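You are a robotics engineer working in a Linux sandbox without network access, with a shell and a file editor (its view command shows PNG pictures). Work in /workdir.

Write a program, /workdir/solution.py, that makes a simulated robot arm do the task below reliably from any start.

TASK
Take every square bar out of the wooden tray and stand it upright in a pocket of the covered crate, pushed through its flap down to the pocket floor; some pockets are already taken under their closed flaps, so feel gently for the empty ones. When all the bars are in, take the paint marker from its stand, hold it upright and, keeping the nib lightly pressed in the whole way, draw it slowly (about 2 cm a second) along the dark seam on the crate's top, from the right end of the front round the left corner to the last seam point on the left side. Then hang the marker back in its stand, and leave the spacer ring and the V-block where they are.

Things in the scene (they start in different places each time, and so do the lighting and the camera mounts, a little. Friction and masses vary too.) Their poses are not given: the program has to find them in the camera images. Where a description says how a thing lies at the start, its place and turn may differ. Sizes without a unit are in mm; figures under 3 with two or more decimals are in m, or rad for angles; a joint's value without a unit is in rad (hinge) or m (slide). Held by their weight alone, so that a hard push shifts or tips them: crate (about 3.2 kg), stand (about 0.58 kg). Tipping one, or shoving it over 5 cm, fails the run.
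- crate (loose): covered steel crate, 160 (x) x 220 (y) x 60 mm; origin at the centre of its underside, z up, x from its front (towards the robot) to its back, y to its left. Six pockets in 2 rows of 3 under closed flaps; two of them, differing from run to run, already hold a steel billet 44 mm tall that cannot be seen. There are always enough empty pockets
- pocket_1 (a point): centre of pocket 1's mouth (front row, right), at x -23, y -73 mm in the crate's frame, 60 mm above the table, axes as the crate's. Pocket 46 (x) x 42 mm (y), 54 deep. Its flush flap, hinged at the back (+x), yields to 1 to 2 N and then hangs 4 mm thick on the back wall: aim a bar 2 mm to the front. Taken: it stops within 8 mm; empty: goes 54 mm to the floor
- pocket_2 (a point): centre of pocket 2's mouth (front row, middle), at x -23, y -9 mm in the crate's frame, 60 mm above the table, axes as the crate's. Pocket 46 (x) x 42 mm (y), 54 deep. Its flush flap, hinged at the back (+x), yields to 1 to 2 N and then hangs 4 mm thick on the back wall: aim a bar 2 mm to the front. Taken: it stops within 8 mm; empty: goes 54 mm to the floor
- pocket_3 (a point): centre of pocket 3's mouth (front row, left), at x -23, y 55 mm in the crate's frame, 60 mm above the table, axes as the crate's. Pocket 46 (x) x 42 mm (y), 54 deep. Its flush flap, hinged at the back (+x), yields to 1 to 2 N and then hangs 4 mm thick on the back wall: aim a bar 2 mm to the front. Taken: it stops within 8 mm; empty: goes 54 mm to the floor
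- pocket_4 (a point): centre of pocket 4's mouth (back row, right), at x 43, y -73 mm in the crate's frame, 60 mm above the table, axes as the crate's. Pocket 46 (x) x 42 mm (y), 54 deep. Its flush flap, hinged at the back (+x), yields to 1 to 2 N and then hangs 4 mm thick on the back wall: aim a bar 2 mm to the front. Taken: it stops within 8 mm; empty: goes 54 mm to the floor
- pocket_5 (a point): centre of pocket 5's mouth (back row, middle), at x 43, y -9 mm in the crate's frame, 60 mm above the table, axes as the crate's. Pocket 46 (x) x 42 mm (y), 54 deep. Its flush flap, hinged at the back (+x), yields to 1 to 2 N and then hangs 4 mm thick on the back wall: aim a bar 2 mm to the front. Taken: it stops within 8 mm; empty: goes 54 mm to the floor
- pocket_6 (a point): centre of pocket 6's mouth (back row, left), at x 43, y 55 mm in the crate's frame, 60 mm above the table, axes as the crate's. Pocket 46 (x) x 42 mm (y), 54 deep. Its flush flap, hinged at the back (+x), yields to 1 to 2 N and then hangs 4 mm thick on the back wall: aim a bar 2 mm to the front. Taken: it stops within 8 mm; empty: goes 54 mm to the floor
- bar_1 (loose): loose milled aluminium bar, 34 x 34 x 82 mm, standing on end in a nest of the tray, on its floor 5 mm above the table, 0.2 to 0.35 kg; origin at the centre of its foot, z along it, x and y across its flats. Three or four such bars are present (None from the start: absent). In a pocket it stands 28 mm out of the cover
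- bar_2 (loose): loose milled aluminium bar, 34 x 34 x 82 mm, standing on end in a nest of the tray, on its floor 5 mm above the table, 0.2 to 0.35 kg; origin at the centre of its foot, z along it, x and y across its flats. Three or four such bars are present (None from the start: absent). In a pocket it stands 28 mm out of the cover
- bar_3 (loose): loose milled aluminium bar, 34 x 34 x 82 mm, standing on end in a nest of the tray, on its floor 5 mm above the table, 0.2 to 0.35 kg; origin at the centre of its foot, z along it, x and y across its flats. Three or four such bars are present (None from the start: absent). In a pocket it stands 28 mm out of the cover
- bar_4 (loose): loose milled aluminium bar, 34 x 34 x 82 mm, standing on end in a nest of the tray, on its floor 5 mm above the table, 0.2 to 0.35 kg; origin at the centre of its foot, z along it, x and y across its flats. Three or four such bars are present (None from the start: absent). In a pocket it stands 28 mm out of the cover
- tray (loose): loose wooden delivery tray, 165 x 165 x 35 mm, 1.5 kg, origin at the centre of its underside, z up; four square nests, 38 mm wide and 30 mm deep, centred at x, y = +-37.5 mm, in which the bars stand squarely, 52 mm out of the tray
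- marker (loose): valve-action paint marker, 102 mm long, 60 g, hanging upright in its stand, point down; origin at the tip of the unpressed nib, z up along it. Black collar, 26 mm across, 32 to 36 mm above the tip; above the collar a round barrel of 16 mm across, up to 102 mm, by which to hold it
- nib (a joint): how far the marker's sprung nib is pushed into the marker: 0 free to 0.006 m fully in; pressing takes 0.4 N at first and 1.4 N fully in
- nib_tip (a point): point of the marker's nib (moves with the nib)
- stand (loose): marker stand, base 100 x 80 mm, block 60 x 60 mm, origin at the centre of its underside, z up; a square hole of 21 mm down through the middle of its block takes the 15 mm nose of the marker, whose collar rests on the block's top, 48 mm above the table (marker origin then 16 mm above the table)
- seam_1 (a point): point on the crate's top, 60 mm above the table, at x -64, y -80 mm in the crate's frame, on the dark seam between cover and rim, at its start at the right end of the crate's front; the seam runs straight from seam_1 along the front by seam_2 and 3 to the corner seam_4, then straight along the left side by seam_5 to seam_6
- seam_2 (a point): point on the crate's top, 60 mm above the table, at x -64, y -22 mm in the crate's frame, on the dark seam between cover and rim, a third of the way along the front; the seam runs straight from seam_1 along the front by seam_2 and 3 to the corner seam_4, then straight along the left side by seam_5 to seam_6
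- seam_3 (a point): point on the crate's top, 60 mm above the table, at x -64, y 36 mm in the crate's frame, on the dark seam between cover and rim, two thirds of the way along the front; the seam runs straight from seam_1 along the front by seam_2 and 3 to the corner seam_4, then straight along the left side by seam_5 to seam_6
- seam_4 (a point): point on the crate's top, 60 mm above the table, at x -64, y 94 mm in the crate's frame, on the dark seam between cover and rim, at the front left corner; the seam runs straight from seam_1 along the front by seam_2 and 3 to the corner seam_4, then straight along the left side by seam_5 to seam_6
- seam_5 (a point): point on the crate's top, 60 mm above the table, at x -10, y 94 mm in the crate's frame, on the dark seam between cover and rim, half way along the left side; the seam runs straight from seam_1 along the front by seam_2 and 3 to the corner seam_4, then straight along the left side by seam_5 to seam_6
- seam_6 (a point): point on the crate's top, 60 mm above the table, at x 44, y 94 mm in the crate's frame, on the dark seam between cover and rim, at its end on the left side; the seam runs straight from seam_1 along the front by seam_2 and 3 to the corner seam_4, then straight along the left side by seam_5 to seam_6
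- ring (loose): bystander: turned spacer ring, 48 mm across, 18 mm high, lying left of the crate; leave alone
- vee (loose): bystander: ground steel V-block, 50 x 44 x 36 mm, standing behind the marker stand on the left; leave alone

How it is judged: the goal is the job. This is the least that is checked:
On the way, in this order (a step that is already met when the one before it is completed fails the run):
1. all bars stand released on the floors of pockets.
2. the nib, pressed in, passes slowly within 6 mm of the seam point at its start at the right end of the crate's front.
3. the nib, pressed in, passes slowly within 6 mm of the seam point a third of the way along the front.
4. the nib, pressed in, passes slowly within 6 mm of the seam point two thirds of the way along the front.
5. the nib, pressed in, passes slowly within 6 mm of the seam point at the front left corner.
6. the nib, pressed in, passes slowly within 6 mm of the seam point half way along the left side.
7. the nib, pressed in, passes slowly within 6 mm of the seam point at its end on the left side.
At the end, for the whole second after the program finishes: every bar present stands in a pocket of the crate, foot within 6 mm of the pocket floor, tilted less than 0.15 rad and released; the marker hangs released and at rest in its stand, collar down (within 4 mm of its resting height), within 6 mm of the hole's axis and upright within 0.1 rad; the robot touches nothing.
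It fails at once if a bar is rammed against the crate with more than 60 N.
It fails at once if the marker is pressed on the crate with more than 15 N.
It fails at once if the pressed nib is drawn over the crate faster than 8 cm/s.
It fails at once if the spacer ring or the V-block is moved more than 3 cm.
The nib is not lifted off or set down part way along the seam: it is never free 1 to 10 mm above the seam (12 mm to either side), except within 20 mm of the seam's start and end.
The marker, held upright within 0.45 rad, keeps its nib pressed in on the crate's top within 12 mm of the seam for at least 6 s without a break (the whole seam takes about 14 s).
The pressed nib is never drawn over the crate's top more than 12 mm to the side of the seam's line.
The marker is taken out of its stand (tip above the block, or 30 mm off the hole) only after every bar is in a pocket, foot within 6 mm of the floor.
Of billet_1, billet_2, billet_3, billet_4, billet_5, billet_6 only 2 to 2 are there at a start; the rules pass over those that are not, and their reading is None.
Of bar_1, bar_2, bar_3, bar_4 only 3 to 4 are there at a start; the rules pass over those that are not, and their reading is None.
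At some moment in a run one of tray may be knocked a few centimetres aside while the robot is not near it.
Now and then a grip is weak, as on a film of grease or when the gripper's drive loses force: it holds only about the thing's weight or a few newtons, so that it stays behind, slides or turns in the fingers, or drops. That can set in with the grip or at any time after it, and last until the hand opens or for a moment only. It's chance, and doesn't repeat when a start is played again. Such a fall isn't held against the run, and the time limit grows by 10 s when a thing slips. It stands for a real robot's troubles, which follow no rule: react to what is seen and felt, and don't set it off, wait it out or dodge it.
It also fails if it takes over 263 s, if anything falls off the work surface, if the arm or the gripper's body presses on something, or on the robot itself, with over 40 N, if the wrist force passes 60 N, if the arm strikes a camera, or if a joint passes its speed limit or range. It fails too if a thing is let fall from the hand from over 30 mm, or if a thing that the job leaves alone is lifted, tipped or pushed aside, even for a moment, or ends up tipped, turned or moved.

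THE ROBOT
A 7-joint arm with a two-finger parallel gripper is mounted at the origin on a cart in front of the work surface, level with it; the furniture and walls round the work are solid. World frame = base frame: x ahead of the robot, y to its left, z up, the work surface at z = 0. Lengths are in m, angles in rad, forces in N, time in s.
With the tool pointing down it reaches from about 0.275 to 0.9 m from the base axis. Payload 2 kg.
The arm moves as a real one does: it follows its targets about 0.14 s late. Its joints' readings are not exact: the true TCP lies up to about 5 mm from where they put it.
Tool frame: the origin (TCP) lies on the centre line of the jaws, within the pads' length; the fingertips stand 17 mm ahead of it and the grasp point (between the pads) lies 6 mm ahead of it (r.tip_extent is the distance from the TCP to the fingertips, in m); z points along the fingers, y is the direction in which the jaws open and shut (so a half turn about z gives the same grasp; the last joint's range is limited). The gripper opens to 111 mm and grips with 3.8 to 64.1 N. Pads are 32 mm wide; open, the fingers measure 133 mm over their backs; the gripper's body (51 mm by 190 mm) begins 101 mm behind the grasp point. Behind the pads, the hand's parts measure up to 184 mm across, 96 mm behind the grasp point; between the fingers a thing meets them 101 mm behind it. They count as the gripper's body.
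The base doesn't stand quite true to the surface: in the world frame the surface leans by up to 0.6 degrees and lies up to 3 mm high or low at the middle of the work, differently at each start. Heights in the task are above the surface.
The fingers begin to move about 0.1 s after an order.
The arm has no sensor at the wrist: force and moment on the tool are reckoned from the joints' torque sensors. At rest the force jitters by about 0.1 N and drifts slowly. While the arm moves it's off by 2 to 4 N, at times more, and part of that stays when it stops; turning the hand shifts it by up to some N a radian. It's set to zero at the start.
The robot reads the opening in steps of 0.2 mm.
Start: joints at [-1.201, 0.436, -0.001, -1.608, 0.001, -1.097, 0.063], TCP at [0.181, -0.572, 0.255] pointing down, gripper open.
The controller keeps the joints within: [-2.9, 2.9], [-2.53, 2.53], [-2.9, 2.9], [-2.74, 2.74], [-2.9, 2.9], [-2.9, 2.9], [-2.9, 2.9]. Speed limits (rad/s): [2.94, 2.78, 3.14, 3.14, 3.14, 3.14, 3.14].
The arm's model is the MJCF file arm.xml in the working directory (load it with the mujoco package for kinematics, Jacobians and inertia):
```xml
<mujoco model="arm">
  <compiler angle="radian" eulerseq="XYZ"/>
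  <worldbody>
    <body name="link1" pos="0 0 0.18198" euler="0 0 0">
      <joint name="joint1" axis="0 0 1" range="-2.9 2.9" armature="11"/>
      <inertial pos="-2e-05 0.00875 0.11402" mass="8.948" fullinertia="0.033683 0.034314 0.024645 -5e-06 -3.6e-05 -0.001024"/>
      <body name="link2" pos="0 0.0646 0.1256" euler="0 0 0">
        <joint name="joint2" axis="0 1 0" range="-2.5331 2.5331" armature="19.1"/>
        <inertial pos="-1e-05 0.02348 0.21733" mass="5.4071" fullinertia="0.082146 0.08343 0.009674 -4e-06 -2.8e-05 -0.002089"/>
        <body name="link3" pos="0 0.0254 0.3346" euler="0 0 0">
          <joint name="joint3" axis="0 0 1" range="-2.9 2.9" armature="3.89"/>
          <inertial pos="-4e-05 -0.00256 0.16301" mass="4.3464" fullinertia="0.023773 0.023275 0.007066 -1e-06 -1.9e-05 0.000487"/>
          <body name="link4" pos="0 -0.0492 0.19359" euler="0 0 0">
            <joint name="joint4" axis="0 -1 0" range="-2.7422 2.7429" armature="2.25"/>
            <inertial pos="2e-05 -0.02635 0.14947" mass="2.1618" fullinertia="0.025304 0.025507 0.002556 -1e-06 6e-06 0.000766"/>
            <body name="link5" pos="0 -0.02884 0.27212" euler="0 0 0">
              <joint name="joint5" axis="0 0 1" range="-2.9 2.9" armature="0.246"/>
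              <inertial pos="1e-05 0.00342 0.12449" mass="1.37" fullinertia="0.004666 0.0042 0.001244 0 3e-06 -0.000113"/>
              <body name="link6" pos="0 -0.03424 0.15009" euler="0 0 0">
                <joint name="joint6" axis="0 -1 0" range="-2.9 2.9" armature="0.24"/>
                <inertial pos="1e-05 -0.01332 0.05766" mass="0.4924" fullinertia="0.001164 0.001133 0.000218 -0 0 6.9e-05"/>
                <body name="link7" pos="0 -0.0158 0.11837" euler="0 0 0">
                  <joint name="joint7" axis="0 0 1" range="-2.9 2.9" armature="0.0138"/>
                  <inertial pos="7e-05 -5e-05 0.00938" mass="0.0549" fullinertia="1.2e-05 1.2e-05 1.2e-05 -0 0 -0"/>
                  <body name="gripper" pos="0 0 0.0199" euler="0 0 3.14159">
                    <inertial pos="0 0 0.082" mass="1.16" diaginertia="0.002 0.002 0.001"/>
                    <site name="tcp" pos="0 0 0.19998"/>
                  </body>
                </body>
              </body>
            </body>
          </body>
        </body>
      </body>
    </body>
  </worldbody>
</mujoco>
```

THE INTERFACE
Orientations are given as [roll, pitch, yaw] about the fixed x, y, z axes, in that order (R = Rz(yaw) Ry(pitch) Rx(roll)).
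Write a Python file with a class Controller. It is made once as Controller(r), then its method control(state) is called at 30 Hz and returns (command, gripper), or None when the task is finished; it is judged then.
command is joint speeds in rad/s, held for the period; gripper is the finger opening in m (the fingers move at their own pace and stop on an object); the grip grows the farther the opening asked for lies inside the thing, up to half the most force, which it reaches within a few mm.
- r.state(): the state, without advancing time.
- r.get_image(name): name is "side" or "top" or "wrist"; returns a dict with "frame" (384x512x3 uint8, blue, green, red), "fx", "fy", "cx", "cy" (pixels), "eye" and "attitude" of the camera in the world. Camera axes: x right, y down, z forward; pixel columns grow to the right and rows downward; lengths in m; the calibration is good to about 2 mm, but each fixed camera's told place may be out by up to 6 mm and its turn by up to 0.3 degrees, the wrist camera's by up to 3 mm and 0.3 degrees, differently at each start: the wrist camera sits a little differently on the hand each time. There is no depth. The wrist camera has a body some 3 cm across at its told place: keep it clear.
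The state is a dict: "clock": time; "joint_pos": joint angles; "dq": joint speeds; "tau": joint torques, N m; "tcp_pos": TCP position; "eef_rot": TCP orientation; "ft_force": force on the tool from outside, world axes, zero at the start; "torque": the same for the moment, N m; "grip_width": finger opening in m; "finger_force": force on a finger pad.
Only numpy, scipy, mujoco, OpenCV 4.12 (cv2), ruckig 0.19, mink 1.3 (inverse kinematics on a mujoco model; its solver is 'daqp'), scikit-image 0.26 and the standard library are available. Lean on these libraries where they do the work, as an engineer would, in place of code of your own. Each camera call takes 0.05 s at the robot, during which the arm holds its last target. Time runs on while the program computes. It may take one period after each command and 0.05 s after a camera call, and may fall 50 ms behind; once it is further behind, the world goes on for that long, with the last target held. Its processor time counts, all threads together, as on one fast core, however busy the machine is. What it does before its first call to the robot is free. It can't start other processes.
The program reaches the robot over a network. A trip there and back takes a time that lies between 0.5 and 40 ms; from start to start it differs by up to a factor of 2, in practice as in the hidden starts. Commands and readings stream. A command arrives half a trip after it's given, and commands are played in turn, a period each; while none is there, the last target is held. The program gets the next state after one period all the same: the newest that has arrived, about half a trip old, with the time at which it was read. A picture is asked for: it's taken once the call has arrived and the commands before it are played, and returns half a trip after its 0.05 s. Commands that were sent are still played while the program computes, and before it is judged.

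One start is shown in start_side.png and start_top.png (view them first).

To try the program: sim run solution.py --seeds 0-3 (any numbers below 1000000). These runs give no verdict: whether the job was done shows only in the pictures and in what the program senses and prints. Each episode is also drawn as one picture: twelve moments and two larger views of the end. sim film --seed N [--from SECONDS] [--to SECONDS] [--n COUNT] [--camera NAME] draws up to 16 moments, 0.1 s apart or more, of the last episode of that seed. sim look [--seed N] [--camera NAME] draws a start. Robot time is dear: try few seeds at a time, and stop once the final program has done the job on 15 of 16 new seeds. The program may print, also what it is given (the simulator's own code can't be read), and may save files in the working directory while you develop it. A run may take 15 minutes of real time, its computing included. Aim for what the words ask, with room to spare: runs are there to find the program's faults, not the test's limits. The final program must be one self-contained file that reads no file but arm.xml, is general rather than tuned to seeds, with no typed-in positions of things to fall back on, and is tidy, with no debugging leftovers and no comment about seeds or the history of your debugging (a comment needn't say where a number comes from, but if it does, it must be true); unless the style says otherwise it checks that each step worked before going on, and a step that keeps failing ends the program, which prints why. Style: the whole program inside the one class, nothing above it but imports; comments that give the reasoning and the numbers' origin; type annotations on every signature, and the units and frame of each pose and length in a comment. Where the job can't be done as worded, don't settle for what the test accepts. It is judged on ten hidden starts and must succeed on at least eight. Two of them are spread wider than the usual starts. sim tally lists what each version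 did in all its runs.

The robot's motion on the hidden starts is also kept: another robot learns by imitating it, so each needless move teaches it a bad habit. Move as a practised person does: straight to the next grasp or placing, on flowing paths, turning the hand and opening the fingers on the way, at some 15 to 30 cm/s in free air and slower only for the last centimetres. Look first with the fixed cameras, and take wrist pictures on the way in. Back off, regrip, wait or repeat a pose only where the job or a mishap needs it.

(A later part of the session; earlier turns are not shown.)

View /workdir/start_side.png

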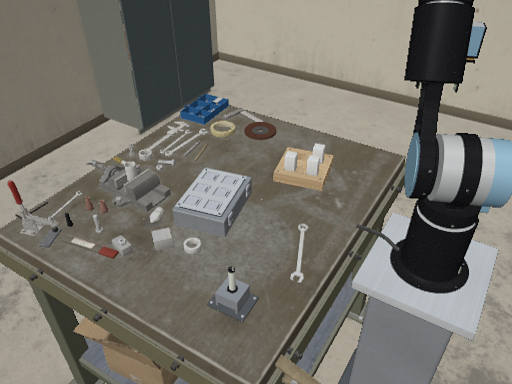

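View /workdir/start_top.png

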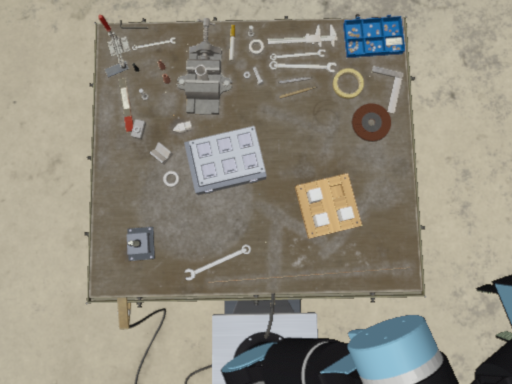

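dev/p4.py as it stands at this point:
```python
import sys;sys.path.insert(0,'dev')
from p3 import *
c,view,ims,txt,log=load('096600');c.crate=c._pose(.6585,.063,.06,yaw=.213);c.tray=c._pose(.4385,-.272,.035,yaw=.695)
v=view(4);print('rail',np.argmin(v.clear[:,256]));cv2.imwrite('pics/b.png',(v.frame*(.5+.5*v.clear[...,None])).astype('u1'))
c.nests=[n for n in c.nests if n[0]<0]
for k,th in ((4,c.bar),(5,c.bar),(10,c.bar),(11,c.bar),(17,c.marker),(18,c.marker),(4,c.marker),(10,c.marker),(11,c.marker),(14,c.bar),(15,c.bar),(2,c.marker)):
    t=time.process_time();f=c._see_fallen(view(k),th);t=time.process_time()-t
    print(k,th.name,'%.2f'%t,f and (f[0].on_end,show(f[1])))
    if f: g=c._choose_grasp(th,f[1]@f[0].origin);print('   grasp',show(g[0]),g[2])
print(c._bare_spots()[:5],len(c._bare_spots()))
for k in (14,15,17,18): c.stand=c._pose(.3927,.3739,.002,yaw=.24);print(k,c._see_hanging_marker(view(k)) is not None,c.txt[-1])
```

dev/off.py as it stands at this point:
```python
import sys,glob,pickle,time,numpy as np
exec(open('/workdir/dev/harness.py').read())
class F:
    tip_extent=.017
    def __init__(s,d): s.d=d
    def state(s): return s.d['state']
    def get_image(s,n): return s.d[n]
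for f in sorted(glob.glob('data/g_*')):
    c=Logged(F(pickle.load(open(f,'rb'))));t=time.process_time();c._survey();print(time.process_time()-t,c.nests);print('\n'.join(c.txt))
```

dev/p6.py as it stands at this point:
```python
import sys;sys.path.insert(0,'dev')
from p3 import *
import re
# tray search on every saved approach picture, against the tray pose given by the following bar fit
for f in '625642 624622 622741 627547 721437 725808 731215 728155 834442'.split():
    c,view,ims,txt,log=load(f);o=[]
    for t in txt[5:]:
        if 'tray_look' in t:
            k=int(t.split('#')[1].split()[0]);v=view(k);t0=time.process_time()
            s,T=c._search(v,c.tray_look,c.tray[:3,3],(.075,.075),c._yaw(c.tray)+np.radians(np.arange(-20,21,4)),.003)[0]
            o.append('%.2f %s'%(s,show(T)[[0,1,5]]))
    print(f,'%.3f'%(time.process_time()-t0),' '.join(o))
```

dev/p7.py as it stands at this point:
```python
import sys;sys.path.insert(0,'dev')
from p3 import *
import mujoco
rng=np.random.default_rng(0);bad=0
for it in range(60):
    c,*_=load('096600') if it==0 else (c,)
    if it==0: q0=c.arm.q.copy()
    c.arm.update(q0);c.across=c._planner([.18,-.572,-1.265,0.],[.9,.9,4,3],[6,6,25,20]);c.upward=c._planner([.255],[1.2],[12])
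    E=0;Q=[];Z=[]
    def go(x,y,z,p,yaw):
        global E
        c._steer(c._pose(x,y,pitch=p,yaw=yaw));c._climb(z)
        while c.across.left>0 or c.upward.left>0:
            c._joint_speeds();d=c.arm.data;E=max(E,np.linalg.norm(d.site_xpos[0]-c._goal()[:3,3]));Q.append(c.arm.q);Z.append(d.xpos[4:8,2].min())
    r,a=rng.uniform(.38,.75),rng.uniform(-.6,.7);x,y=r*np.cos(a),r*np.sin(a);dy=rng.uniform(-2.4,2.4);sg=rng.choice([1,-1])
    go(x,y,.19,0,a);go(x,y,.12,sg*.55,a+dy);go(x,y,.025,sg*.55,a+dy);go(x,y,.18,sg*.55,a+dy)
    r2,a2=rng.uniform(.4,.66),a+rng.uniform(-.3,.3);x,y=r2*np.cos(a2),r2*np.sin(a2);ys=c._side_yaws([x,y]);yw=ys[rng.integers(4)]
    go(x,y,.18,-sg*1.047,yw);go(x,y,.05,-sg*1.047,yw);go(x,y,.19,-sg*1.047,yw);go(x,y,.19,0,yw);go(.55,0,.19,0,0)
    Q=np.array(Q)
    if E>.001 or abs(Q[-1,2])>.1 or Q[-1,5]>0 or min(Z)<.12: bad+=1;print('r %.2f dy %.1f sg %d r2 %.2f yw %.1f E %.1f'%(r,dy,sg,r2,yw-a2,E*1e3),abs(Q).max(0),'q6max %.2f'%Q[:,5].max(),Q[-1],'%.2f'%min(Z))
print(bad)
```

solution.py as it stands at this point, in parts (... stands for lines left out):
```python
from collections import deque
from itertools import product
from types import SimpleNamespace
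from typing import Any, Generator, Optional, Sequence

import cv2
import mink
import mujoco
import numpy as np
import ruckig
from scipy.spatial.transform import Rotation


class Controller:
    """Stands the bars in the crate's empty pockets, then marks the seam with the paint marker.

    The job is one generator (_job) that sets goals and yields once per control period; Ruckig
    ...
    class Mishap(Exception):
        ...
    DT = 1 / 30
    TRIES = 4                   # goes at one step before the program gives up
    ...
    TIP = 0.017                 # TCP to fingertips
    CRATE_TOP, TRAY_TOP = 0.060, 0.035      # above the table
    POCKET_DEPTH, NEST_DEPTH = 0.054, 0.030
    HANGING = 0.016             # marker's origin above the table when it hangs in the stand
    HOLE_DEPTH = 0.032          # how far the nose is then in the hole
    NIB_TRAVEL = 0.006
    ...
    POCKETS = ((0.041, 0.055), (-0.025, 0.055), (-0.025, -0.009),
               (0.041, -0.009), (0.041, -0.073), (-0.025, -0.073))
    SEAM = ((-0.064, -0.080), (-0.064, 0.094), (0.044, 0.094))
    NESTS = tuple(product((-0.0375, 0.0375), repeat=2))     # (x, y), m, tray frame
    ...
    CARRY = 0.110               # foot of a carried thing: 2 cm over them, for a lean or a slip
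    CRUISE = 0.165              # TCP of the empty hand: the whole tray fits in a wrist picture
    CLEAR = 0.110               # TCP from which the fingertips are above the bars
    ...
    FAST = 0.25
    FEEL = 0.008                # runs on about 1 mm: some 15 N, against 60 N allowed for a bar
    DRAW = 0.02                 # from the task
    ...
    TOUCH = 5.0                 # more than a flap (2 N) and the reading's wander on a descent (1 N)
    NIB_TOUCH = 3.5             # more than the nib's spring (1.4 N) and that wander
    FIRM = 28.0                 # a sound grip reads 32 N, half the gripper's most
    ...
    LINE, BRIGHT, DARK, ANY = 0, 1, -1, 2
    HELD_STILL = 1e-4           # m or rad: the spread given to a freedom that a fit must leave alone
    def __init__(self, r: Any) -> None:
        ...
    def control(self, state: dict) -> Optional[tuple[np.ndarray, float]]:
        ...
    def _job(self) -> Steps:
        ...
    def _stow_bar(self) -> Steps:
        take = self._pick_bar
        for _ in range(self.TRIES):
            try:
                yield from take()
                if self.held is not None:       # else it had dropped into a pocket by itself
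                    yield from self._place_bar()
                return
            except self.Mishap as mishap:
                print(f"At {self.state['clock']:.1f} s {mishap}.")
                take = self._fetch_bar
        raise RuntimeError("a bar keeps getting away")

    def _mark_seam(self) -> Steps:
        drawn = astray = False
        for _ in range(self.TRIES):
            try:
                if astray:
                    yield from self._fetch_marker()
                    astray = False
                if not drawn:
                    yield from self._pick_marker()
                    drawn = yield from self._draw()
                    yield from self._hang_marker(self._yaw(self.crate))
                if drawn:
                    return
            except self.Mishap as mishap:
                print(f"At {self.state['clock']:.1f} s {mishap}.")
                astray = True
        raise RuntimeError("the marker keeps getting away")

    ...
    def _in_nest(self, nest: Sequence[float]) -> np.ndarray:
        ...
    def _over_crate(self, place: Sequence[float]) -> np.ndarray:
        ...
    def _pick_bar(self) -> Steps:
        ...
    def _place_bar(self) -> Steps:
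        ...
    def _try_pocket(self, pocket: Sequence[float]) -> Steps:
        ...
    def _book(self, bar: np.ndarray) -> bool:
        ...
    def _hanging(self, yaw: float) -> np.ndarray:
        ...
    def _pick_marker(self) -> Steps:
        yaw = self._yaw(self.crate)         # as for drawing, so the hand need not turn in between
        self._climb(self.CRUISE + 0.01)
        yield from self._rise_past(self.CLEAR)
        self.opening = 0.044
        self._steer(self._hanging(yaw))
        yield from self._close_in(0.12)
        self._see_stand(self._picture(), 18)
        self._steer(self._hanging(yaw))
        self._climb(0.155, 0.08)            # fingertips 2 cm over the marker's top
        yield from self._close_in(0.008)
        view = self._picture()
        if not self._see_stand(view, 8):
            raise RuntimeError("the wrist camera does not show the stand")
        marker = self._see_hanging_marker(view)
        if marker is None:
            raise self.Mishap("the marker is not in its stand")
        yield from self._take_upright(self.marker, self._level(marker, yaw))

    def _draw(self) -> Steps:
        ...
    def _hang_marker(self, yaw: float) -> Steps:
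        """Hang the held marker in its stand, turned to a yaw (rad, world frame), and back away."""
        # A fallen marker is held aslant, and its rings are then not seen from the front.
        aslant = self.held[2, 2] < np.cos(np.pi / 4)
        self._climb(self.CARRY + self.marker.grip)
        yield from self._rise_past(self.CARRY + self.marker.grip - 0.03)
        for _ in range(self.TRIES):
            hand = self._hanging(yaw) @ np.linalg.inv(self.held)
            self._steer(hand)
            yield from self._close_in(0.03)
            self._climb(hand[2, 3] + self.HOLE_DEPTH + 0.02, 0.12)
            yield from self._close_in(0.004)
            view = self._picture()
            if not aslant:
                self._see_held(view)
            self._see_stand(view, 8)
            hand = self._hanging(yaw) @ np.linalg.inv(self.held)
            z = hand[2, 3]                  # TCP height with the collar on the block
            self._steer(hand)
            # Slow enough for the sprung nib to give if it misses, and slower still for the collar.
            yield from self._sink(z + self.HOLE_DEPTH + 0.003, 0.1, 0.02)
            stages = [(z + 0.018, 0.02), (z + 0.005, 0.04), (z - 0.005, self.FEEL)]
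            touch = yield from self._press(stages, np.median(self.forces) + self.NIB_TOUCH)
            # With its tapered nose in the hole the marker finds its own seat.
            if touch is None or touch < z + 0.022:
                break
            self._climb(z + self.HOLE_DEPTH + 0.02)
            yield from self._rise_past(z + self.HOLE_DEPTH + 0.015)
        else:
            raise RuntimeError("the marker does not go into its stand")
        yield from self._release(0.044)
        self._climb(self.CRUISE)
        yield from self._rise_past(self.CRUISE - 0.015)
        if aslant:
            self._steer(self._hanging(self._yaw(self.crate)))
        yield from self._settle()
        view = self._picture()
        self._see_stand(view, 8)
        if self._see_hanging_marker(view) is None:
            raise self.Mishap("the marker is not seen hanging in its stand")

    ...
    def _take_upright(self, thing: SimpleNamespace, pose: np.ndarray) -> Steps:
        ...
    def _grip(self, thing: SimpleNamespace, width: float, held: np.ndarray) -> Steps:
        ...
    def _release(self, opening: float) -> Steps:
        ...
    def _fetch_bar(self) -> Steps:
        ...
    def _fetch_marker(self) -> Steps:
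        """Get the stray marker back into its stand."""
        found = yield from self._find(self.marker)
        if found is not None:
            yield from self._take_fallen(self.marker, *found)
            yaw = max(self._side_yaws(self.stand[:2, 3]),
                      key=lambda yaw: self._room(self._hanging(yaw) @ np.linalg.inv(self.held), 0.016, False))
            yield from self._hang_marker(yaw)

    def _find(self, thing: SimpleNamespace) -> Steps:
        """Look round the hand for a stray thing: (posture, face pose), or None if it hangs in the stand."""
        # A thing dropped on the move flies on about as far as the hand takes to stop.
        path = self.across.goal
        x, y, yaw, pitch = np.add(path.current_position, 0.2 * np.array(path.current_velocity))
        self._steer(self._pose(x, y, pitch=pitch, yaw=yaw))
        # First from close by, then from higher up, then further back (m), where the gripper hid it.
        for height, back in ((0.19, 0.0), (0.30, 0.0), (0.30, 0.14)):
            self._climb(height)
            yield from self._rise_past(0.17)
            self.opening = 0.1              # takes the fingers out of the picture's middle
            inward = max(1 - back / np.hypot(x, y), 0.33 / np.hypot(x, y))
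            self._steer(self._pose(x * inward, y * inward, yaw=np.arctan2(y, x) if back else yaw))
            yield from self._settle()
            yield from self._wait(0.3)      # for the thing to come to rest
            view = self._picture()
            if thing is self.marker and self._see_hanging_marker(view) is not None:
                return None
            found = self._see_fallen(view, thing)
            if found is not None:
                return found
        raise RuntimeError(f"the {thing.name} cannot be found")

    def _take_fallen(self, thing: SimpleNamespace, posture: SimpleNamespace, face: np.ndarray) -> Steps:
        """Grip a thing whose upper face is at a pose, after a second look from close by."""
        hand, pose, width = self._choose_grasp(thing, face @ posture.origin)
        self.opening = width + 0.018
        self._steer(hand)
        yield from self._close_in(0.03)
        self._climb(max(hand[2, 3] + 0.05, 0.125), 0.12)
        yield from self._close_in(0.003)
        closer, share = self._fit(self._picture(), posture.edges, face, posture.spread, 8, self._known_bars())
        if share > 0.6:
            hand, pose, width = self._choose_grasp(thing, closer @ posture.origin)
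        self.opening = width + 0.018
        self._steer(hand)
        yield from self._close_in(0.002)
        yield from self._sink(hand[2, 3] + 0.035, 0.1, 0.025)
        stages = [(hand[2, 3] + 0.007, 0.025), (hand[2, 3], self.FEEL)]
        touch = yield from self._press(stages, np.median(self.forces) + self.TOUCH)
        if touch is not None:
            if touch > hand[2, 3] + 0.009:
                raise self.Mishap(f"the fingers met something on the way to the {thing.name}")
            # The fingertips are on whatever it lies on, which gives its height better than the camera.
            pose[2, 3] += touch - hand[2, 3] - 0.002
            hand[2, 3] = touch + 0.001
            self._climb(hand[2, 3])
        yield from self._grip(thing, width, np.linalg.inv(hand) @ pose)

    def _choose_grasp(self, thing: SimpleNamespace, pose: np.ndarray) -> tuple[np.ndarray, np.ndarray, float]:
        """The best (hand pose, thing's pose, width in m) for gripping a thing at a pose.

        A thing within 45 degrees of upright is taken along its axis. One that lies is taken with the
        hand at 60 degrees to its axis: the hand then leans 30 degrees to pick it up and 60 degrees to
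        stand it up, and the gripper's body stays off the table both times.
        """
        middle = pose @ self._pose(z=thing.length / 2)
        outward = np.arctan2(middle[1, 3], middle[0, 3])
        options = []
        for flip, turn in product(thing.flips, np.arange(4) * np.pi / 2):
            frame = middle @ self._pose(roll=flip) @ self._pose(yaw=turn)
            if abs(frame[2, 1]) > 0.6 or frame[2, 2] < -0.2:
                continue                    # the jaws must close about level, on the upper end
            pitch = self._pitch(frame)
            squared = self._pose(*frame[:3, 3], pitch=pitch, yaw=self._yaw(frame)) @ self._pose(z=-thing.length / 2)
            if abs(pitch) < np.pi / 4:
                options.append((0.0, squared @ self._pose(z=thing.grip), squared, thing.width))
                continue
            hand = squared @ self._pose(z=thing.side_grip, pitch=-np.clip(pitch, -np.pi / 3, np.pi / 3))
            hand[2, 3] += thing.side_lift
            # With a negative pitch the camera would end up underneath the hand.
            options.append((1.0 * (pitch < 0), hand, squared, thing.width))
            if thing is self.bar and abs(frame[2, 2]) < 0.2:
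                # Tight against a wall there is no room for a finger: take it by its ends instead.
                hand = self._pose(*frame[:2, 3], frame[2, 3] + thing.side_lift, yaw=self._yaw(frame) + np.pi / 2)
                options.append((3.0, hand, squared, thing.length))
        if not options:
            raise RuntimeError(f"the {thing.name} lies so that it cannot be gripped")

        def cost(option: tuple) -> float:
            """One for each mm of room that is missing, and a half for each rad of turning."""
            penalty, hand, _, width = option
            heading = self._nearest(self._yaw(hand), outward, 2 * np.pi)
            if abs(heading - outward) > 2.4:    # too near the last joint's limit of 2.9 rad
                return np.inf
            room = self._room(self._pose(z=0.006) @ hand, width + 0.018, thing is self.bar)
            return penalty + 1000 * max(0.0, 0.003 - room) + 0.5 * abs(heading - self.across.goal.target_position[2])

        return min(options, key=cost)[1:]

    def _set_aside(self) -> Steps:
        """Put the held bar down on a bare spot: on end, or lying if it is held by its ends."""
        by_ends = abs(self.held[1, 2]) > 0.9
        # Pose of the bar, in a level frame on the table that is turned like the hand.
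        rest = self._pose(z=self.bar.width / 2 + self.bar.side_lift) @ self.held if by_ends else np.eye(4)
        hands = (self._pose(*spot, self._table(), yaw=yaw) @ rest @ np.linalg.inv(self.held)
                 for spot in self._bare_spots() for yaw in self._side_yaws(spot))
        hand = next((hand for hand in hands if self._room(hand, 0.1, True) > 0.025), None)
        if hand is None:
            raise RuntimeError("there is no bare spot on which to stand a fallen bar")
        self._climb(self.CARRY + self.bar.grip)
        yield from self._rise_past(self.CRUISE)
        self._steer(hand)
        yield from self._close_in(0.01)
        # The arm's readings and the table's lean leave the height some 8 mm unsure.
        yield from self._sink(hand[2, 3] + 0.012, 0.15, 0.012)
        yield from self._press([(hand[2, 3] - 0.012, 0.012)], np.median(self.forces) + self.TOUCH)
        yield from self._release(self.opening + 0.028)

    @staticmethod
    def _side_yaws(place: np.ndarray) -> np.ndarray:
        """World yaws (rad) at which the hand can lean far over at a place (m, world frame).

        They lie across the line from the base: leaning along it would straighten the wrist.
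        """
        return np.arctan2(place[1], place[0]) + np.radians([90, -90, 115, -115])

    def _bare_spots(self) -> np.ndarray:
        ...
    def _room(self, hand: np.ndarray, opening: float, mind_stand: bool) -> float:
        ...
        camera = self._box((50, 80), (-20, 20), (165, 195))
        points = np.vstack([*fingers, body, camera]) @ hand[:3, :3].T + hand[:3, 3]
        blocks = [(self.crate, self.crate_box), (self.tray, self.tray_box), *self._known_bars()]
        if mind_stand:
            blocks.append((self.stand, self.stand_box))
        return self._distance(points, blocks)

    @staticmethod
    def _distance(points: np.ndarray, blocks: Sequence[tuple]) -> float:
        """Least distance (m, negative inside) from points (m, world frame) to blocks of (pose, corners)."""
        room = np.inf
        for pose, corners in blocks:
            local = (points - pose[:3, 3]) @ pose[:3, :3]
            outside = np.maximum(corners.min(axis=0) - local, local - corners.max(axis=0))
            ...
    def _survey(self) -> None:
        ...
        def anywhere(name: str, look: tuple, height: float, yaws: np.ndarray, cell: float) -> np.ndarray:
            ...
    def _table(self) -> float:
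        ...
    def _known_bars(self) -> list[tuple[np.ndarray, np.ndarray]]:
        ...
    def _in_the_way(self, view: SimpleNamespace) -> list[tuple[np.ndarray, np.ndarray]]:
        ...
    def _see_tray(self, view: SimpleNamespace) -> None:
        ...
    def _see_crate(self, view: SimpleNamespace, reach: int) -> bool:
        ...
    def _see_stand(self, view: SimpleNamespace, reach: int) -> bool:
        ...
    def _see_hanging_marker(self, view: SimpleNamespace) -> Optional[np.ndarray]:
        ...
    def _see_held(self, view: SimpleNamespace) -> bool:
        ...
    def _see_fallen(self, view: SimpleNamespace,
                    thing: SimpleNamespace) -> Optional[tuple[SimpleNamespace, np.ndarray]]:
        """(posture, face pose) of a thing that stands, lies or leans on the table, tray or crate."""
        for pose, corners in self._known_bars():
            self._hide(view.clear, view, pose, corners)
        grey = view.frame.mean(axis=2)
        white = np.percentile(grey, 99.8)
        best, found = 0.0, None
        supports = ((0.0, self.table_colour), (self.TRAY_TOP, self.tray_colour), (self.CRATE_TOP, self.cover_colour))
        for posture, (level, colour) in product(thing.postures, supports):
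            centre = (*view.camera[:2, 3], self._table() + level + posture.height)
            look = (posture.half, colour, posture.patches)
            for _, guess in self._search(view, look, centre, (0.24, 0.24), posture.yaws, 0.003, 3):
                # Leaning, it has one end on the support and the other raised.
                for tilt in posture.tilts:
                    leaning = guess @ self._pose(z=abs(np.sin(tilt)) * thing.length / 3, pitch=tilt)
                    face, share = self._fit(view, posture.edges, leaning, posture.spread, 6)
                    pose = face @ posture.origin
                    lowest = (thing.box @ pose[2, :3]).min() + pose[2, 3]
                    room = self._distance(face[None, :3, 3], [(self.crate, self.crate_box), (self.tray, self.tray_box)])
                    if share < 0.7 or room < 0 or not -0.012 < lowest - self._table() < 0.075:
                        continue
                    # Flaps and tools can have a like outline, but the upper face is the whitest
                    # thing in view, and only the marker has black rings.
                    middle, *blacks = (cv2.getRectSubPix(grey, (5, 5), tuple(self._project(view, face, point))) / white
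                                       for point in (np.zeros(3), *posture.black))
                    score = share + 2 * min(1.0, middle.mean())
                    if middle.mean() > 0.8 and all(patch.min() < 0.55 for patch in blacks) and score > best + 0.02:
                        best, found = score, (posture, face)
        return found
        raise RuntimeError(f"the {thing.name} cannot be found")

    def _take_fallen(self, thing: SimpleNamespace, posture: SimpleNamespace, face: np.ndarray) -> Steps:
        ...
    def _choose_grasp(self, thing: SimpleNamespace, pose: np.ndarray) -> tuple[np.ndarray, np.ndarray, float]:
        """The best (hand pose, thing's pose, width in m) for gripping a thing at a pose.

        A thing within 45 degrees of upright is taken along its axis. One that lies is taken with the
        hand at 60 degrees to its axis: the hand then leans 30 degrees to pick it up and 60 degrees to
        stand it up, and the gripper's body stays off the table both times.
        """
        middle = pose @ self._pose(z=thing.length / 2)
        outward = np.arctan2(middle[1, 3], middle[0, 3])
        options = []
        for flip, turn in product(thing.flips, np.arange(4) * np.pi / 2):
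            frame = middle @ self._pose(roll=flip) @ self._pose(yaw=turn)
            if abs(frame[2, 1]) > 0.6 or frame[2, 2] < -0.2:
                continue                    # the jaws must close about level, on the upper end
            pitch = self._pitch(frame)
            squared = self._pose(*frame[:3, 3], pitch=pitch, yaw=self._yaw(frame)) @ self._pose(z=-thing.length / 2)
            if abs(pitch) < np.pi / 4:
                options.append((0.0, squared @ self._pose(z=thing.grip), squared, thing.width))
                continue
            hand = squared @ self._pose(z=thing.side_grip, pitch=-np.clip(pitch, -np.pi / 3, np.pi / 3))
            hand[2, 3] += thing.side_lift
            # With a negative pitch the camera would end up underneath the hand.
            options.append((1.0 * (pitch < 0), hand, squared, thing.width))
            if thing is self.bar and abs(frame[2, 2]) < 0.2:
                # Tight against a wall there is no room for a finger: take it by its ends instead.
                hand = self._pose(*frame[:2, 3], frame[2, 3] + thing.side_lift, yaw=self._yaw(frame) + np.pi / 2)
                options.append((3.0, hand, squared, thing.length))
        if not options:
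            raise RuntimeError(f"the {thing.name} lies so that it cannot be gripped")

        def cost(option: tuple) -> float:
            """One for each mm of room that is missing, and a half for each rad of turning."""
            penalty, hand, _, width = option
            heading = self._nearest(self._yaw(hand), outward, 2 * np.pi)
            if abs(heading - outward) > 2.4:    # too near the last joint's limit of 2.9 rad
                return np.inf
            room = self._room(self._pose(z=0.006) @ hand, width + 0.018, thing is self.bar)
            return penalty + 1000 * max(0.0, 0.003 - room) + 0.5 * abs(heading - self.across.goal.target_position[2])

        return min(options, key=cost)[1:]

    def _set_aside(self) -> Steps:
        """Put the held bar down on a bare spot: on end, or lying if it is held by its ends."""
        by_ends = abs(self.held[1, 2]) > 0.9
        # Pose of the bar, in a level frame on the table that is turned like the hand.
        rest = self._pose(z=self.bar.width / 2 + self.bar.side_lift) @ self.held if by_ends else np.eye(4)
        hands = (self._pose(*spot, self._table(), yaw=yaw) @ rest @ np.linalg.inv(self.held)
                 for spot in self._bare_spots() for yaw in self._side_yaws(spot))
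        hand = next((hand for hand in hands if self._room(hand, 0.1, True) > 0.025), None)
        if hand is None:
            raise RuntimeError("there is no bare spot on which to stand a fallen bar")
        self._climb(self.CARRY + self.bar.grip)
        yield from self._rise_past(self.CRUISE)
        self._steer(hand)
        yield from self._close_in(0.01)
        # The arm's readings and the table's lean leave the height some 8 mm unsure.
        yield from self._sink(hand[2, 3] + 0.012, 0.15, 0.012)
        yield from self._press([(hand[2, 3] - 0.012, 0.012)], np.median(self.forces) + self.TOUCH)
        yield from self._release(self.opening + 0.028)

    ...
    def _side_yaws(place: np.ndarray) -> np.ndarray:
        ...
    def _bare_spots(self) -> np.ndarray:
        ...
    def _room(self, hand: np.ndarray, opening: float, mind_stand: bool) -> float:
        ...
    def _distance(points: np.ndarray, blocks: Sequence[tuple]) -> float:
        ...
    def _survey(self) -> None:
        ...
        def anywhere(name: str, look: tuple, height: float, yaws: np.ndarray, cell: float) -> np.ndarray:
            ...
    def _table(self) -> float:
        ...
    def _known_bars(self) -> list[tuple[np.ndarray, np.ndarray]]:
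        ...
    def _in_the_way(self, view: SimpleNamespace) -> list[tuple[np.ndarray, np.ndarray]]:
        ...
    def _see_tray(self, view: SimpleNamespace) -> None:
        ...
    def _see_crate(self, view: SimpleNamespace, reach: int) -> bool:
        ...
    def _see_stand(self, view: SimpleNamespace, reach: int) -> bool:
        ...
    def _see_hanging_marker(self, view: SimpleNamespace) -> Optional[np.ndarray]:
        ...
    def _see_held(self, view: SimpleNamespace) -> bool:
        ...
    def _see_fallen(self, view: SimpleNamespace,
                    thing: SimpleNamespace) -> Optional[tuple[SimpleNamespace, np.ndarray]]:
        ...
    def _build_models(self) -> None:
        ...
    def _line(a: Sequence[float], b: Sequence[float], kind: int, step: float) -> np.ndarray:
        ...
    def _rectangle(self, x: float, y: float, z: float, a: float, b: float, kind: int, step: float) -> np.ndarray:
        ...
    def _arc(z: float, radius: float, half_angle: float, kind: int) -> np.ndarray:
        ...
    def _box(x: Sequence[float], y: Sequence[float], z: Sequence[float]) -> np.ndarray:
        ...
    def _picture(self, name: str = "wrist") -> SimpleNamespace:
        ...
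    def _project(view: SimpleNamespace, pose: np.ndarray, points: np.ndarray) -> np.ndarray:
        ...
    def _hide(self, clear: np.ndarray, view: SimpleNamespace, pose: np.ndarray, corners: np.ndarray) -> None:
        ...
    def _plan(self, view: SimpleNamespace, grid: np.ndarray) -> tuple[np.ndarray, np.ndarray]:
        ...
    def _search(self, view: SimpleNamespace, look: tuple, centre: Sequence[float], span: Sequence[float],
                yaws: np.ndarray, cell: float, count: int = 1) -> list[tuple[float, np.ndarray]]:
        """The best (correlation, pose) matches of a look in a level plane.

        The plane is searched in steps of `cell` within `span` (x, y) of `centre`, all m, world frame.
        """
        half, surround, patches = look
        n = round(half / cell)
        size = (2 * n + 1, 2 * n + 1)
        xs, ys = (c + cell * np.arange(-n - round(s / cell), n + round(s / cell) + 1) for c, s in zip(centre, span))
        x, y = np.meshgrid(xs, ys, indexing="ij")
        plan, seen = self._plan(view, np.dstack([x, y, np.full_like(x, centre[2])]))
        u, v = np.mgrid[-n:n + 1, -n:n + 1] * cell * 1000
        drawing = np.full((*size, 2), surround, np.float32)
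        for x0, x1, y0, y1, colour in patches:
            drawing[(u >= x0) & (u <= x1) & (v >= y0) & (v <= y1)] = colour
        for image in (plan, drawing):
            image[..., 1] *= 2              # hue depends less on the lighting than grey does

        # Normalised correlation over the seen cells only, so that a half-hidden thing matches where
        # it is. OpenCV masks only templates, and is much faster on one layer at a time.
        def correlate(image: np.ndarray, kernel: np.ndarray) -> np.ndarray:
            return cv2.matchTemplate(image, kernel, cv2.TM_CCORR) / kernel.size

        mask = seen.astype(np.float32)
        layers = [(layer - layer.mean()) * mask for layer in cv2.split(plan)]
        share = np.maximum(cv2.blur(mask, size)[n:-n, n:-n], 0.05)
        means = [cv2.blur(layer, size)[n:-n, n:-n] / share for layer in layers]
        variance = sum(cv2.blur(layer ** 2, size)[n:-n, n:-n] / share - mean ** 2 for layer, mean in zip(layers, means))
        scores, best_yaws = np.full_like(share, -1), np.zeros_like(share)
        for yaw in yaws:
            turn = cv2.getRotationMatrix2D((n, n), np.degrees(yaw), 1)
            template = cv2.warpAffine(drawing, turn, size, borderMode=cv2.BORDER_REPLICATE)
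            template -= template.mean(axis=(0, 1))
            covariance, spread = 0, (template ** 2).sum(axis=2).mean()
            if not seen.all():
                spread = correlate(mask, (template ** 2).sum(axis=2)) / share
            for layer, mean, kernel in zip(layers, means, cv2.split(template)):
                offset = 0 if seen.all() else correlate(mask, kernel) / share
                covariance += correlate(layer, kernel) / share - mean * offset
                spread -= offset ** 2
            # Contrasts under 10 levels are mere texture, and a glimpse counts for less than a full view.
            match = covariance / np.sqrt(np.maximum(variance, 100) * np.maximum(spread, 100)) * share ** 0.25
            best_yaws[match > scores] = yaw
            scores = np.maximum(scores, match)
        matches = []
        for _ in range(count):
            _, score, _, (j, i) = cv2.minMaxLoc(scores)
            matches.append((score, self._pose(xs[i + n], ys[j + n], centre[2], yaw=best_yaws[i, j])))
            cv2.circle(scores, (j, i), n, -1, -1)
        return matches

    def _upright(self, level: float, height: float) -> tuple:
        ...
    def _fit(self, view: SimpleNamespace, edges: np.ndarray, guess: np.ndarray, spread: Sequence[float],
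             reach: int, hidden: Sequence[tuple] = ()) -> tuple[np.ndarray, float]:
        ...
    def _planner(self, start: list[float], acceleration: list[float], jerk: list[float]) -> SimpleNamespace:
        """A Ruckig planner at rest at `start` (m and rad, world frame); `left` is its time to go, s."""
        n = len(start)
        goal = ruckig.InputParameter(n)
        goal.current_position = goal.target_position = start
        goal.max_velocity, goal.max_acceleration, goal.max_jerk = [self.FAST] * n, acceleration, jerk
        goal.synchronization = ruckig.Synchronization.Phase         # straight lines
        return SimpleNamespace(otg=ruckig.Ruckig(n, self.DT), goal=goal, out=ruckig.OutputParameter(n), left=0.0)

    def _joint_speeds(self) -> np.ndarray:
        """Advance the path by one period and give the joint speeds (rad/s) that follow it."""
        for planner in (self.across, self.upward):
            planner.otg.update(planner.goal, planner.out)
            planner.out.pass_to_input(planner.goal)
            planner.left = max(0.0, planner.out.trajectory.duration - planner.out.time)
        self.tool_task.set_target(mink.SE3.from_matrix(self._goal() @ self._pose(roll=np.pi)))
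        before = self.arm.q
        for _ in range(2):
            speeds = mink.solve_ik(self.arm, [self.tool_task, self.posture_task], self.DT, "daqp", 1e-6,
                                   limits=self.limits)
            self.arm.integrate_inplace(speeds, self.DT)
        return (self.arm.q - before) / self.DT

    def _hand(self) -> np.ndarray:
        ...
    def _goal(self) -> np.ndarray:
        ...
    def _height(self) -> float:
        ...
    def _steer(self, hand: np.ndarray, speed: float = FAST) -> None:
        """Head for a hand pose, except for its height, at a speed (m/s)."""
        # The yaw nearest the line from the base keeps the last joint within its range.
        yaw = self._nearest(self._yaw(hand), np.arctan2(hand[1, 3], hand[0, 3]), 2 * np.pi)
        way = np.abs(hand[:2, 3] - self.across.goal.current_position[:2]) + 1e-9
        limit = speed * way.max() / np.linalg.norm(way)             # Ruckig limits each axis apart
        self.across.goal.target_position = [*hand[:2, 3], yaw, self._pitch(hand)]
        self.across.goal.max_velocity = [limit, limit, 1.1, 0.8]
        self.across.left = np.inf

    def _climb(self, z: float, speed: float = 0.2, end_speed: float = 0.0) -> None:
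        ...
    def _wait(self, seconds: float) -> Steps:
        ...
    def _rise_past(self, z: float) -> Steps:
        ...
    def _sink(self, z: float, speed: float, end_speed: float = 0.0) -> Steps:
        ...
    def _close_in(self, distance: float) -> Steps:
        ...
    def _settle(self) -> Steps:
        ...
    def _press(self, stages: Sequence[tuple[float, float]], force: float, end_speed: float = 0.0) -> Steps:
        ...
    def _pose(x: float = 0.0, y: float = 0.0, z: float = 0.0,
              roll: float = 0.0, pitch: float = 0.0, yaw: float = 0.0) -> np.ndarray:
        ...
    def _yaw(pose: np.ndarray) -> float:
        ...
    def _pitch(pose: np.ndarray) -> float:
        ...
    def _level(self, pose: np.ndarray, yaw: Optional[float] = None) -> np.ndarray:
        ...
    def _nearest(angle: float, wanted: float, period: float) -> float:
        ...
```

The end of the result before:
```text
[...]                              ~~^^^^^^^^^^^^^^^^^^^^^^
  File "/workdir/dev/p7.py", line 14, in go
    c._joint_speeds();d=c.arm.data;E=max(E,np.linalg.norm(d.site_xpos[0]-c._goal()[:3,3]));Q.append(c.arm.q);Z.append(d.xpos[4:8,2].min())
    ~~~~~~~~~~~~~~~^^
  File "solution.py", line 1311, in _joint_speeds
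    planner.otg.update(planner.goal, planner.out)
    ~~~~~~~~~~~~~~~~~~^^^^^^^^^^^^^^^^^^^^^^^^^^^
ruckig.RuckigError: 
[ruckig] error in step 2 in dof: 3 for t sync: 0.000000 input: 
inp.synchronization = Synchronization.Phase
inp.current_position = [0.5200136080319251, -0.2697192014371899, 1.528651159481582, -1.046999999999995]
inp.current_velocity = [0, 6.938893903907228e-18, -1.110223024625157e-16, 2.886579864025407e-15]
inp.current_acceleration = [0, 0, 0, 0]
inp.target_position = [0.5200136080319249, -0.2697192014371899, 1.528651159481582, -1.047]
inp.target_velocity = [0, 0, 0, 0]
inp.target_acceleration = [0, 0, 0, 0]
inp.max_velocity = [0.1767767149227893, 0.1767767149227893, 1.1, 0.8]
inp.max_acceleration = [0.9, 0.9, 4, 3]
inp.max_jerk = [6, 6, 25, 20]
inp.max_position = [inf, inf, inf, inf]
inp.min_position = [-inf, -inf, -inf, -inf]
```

```bash
cd /workdir; wc -l solution.py; grep -c "def " solution.py; grep "def " solution.py | sort | uniq -d; python -m cProfile -s tottime dev/p6.py | sed -n '10,22p'
```

```text
1428 solution.py
90
        def anywhere(name: str, look: tuple, height: float, yaws: np.ndarray, cell: float) -> np.ndarray:
        def cost(option: tuple) -> float:
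    def _bare_spots(self) -> np.ndarray:
    def _choose_grasp(self, thing: SimpleNamespace, pose: np.ndarray) -> tuple[np.ndarray, np.ndarray, float]:
    def _distance(points: np.ndarray, blocks: Sequence[tuple]) -> float:
    def _in_the_way(self, view: SimpleNamespace) -> list[tuple[np.ndarray, np.ndarray]]:
    def _known_bars(self) -> list[tuple[np.ndarray, np.ndarray]]:
    def _room(self, hand: np.ndarray, opening: float, mind_stand: bool) -> float:
    def _see_crate(self, view: SimpleNamespace, reach: int) -> bool:
    def _see_fallen(self, view: SimpleNamespace,
    def _see_hanging_marker(self, view: SimpleNamespace) -> Optional[np.ndarray]:
    def _see_held(self, view: SimpleNamespace) -> bool:
    def _see_stand(self, view: SimpleNamespace, reach: int) -> bool:
    def _see_tray(self, view: SimpleNamespace) -> None:
    def _set_aside(self) -> Steps:
    def _side_yaws(place: np.ndarray) -> np.ndarray:
    def _survey(self) -> None:
    def _table(self) -> float:
    def _take_fallen(self, thing: SimpleNamespace, posture: SimpleNamespace, face: np.ndarray) -> Steps:
         748900 function calls (731961 primitive calls) in 23.917 seconds

   Ordered by: internal time

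   ncalls  tottime  percall  cumtime  percall filename:lineno(function)
     3495   15.858    0.005   15.858    0.005 {matchTemplate}
       98    2.388    0.024    2.393    0.024 numeric.py:171(ones)
       60    0.805    0.013   18.505    0.308 solution.py:1187(_search)
        9    0.698    0.078    0.698    0.078 {built-in method _pickle.load}
     7733    0.500    0.000    0.500    0.000 {method 'reduce' of 'numpy.ufunc' objects}
     3495    0.309    0.000   16.167    0.005 solution.py:1208(correlate)
      798    0.257    0.000    0.302    0.000 solution.py:1167(_project)
      921    0.147    0.000    0.147    0.000 {warpAffine}
```

```bash
cd /workdir; python - <<'E'
s=open('/workdir/solution.py').read()
a=s.index("        return found\n        raise RuntimeError",s.index("def _see_fallen"))
b=s.index("        return found\n\n    # ------------------------------------------------------------------ what the things")
s=s[:a]+s[b:]
def rep(x,y):
    global s
    assert s.count(x)==1,(s.count(x),x); s=s.replace(x,y)
def between(x,y,new):
    global s
    assert s.count(x)==1,x
    a=s.index(x);b=s.index(y,a);s=s[:a]+new+s[b:]
between("        # Normalised correlation over","            # Contrasts under 10",'''        # Normalised correlation over the seen cells only, so that a half-hidden thing matches where
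        # it is. OpenCV can mask only the template, hence the FFTs.
        shape = [fft.next_fast_len(k, real=True) for k in seen.shape]

        def spectrum(image: np.ndarray) -> np.ndarray:
            return fft.rfft2(image.astype(np.float32), shape, axes=(0, 1))

        def window_sums(correlation: np.ndarray) -> np.ndarray:
            return fft.irfft2(correlation, shape, axes=(0, 1))[:len(xs) - 2 * n, :len(ys) - 2 * n]

        plan = (plan - plan.mean(axis=(0, 1))) * seen[..., None]
        colours, mask, window = spectrum(plan), spectrum(seen[..., None]), spectrum(np.ones((*size, 1))).conj()
        cells = np.maximum(window_sums(mask * window), 10)
        mean = window_sums(colours * window) / cells
        variance = (window_sums(spectrum(plan ** 2) * window) / cells - mean ** 2).sum(axis=2)
        share = cells[..., 0] / size[0] ** 2
        scores, best_yaws = np.full_like(share, -1), np.zeros_like(share)
        for yaw in yaws:
            turn = cv2.getRotationMatrix2D((n, n), np.degrees(yaw), 1)
            template = cv2.warpAffine(drawing - drawing.mean(axis=(0, 1)), turn, size, borderMode=cv2.BORDER_REPLICATE)
            kernel = spectrum(template).conj()
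            offset = window_sums(mask * kernel) / cells
            covariance = (window_sums(colours * kernel) / cells - mean * offset).sum(axis=2)
            spread = (window_sums(mask * spectrum(template ** 2).conj()) / cells - offset ** 2).sum(axis=2)
''')
rep("from scipy.spatial","from scipy import fft\nfrom scipy.spatial")
rep('''            planner.otg.update(planner.goal, planner.out)
            planner.out.pass_to_input(planner.goal)
''','''            try:
                planner.otg.update(planner.goal, planner.out)
            except ruckig.RuckigError:
                # Ruckig fails to synchronise axes whose way is down to rounding errors.
                planner.goal.synchronization = ruckig.Synchronization.No
                planner.otg.update(planner.goal, planner.out)
            planner.out.pass_to_input(planner.goal)
''')
rep('''        goal.synchronization = ruckig.Synchronization.Phase         # straight lines
''','')
rep('''        self.across.goal.max_velocity = [limit''','''        self.across.goal.synchronization = ruckig.Synchronization.Phase     # a straight line
        self.across.goal.max_velocity = [limit''')
between("            options.append((1.0 * (pitch < 0)","        if not options:",'''            leaning_in = -hand[:2, 2] @ middle[:2, 3] / np.linalg.norm(middle[:2, 3])
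            if leaning_in < 0.2:            # leaning further towards the base straightens the wrist
                options.append((1.0 * (pitch < 0), hand, squared, thing.width))
            if abs(frame[2, 2]) < 0.2:
                # Failing that, straight from above, to lay it down where it can be had; by its ends
                # if a bar lies too tight against a wall for a finger.
                over = (*hand[:2, 3], hand[2, 3] - 0.004)
                options.append((4.0, self._pose(*over, yaw=self._yaw(frame)), squared, thing.width))
                if thing is self.bar:
                    hand = self._pose(*frame[:2, 3], over[2], yaw=self._yaw(frame) + np.pi / 2)
                    options.append((4.0, hand, squared, thing.length))
''')
between("    def _set_aside(","        if hand is None:",'''    def _held_crosswise(self) -> bool:
        """Whether the held thing lies square to the fingers, so that the hand cannot stand it up."""
        return self.held[2, 2] < 0.3

    def _set_aside(self) -> Steps:
        """Put the held thing down on a bare spot: on end, or lying if it is held crosswise."""
        rest = np.eye(4)                    # its pose, in a level frame on the table turned like the hand
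        if self._held_crosswise():
            rest = self._pose(z=-(self.thing.box @ self.held[2, :3]).min() - self.held[2, 3]) @ self.held
        hands = (self._pose(*spot, self._table(), yaw=yaw) @ rest @ np.linalg.inv(self.held)
                 for spot in self._bare_spots() for yaw in self._side_yaws(spot))
        hand = next((hand for hand in hands if self._room(hand, 0.1, True) > 0.025), None)
''')
rep('''"there is no bare spot on which to stand a fallen bar")
        self._climb(self.CARRY + self.bar.grip)
        yield from self._rise_past(self.CRUISE)
        self._steer(hand)
''','''f"there is no bare spot on which to put the {self.thing.name}")
        self._climb(self.CARRY + self.thing.grip)
        yield from self._rise_past(self.CRUISE)
        yield from self._turn_then_lean(hand)
''')
between("    @staticmethod\n    def _side_yaws","    def _bare_spots",'''    def _side_yaws(self, place: np.ndarray) -> list[float]:
        """World yaws (rad) at which the hand can lean far over at a place (m, world frame), nearest first.

        They lie across the line from the base: leaning along it would straighten the wrist.
        """
        yaws = np.arctan2(place[1], place[0]) + np.array([-np.pi / 2, np.pi / 2])
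        return sorted(yaws, key=lambda yaw: abs(yaw - self._yaw(self._goal())))

    def _turn_then_lean(self, hand: np.ndarray) -> Steps:
        """Head for a hand pose; if it leans, turn most of the way first, to keep the wrist bent."""
        if abs(self._pitch(hand)) > 0.3:
            self._steer(self._level(hand))
            yield from self._close_in(0.08)
        self._steer(hand)

''')
between("        found = yield from self._find(self.marker)","    def _find(",'''        for _ in range(self.TRIES):
            found = yield from self._find(self.marker)
            if found is None:
                return
            yield from self._take_fallen(self.marker, *found)
            if not self._held_crosswise():
                yaw = max(self._side_yaws(self.stand[:2, 3]), key=lambda yaw: min(
                    0.03, self._room(self._hanging(yaw) @ np.linalg.inv(self.held), 0.044, False)))
                yield from self._hang_marker(yaw)
                return
            yield from self._set_aside()
        raise RuntimeError("the fallen marker cannot be stood up")

''')
rep('''        for _ in range(self.TRIES):
            hand = self._hanging(yaw) @ np.linalg.inv(self.held)
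            self._steer(hand)
''','''        yield from self._turn_then_lean(self._hanging(yaw) @ np.linalg.inv(self.held))
        for _ in range(self.TRIES):
            hand = self._hanging(yaw) @ np.linalg.inv(self.held)
''')
rep("self._steer(self._hanging(self._yaw(self.crate)))","self._steer(self._hanging(yaw))")
rep('''        self.opening = width + 0.018
        self._steer(hand)
        yield from self._close_in(0.03)''','''        self.opening = width + 0.018
        yield from self._turn_then_lean(hand)
        yield from self._close_in(0.03)''')
open('/workdir/solution.py','w').write(s)
p=open('dev/p7.py').read()
p=p.replace("    go(x,y,.19,0,a);","    if -sg*np.sin(.55)*np.cos(dy)>.2: continue\n    go(x,y,.19,0,a+dy);").replace("rng.integers(4)]","rng.integers(2)]").replace("    go(x,y,.18,-sg*1.047,yw)","    go(x,y,.18,0,yw);go(x,y,.18,-sg*1.047,yw)").replace("range(60)","range(100)").replace("    E=0;","    c._steer(c._goal());E=0;")
open('dev/p7.py','w').write(p)
E
wc -l solution.py; grep "def " solution.py | sort | uniq -d; sed -n '/def _see_fallen/,/return found/p' solution.py; python dev/p4.py | cut -c1-120 |head -19; python dev/off.py | grep -v fit | head -8; python dev/p6.py; python dev/p7.py
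```

```text
1191 solution.py
    def _see_fallen(self, view: SimpleNamespace,
                    thing: SimpleNamespace) -> Optional[tuple[SimpleNamespace, np.ndarray]]:
        """(posture, face pose) of a thing that stands, lies or leans on the table, tray or crate."""
        for pose, corners in self._known_bars():
            self._hide(view.clear, view, pose, corners)
        grey = view.frame.mean(axis=2)
        white = np.percentile(grey, 99.8)
        best, found = 0.0, None
        supports = ((0.0, self.table_colour), (self.TRAY_TOP, self.tray_colour), (self.CRATE_TOP, self.cover_colour))
        for posture, (level, colour) in product(thing.postures, supports):
            centre = (*view.camera[:2, 3], self._table() + level + posture.height)
            look = (posture.half, colour, posture.patches)
            for _, guess in self._search(view, look, centre, (0.24, 0.24), posture.yaws, 0.003, 3):
                # Leaning, it has one end on the support and the other raised.
                for tilt in posture.tilts:
                    leaning = guess @ self._pose(z=abs(np.sin(tilt)) * thing.length / 3, pitch=tilt)
                    face, share = self._fit(view, posture.edges, leaning, posture.spread, 6)
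                    pose = face @ posture.origin
                    lowest = (thing.box @ pose[2, :3]).min() + pose[2, 3]
                    room = self._distance(face[None, :3, 3], [(self.crate, self.crate_box), (self.tray, self.tray_box)])
                    if share < 0.7 or room < 0 or not -0.012 < lowest - self._table() < 0.075:
                        continue
                    # Flaps and tools can have a like outline, but the upper face is the whitest
                    # thing in view, and only the marker has black rings.
                    middle, *blacks = (cv2.getRectSubPix(grey, (5, 5), tuple(self._project(view, face, point))) / white
                                       for point in (np.zeros(3), *posture.black))
                    score = share + 2 * min(1.0, middle.mean())
                    if middle.mean() > 0.8 and all(patch.min() < 0.55 for patch in blacks) and score > best + 0.02:
                        best, found = score, (posture, face)
        return found
rail 280
4 bar 1.01 (False, array([560.2, -25.6,  37.7,   0.3,   0.6, 106.2]))
   grasp [560.2 -25.8  28.6   0.    0.   16.2] 0.082
5 bar 1.25 (False, array([560.8, -24.9,  41.5,   0.5,   2.1, 106.6]))
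   grasp [560.8 -25.6  32.2   0.    0.   16.5] 0.082
10 bar 1.44 (False, array([558.9, -23.9,  36.1,   0.2,   0.5, 106.7]))
   grasp [558.9 -24.   27.    0.    0.   16.7] 0.082
11 bar 1.55 (False, array([559.6, -22.6,  39.1,   0.5,  -1.3, 105.9]))
   grasp [559.3 -22.3  30.3   0.    0.   15.9] 0.082
17 marker 1.90 (False, array([507. , 182.4,  11.5,   0.1,   4.8, -54.9]))
   grasp [517.9 166.9  19.9  -0.   34.8 -54.9] 0.016
18 marker 2.01 (False, array([506.7, 183.5,  12.2,   0.1,   4.8, -54.9]))
   grasp [517.6 168.   20.6   0.   34.8 -54.9] 0.016
4 marker 1.83 None
10 marker 1.98 None
11 marker 1.90 None
14 bar 1.56 (False, array([608.8, 153.9,  94.3,   0. ,   0.3,  12.2]))
   grasp [617.5 155.8  89.2   0.   30.3  12.2] 0.034
15 bar 1.51 None
1.109362163 [(-0.0375, -0.0375), (0.0375, -0.0375), (0.0375, 0.0375)]
0.16 #1 search ['tray_look'] 0.73 [ 538. -180.   35.    0.    0.  -15.]
0.16 #1 search ['crate_look'] 0.91 [575.  50.  60.   0.   0.  -9.]
0.16 #1 search ['stand_look'] 0.83 [538. 332.  35.   0.   0. -20.]
1.0170617280000003 [(-0.0375, -0.0375), (-0.0375, 0.0375), (0.0375, -0.0375)]
0.16 #1 search ['tray_look'] 0.75 [ 430. -260.   35.    0.    0.   40.]
0.16 #1 search ['crate_look'] 0.93 [650.  70.  60.   0.   0.  15.]
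0.16 #1 search ['stand_look'] 0.85 [386. 372.  35.   0.   0.  10.]
625642 0.051 0.70 [ 525. -161.   35.] 0.70 [ 525. -161.   35.] 0.70 [ 525. -161.   35.]
624622 0.043 0.68 [ 571. -262.   -5.] 0.68 [ 571. -262.   -9.] 0.80 [ 571. -262.   -5.]
622741 0.047 0.65 [ 513. -298.   -5.] 0.72 [ 513. -298.   -5.] 0.79 [ 555. -307.   -9.]
627547 0.051 0.66 [ 513. -227.   40.] 0.73 [ 516. -206.   40.] 0.87 [ 513. -209.   40.]
721437 0.055 0.59 [ 453. -176.  -25.] 0.49 [ 453. -176.  -25.] 0.72 [ 426. -167.  -25.] 0.69 [ 429. -167.  -25.]
725808 0.024 0.60 [ 449. -352.   40.] 0.66 [ 455. -346.   40.] 0.68 [ 452. -349.   40.] 0.85 [ 464. -328.   40.]
731215 0.026 0.60 [ 546. -219.   25.] 0.62 [ 543. -219.   25.] 0.74 [ 549. -216.   25.] 0.83 [ 543. -219.   25.]
728155 0.024 0.69 [ 497. -358.   31.] 0.65 [ 497. -358.   31.] 0.82 [ 497. -358.   31.]
834442 0.025 0.61 [ 546. -219.   25.] 0.60 [ 543. -219.   25.] 0.64 [ 546. -216.   25.] 0.60 [ 546. -216.   25.] 0.59 [ 546. -216.   25.] 0.75 [ 543. -219.   25.]
r 0.52 dy -1.3 sg -1 r2 0.42 yw 1.6 E 1.9 [1.4 0.9 0.3 2.3 1.1 1.3 2.6] q6max -0.35 [ 0.1  0.4 -0.  -1.8  0.  -0.9  0.1] 0.16
r 0.42 dy 2.1 sg -1 r2 0.40 yw -1.6 E 1.0 [1.2 0.9 0.2 2.3 0.9 1.4 2.7] q6max -0.44 [ 0.1  0.4 -0.  -1.8  0.  -0.9  0.1] 0.16
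2
```

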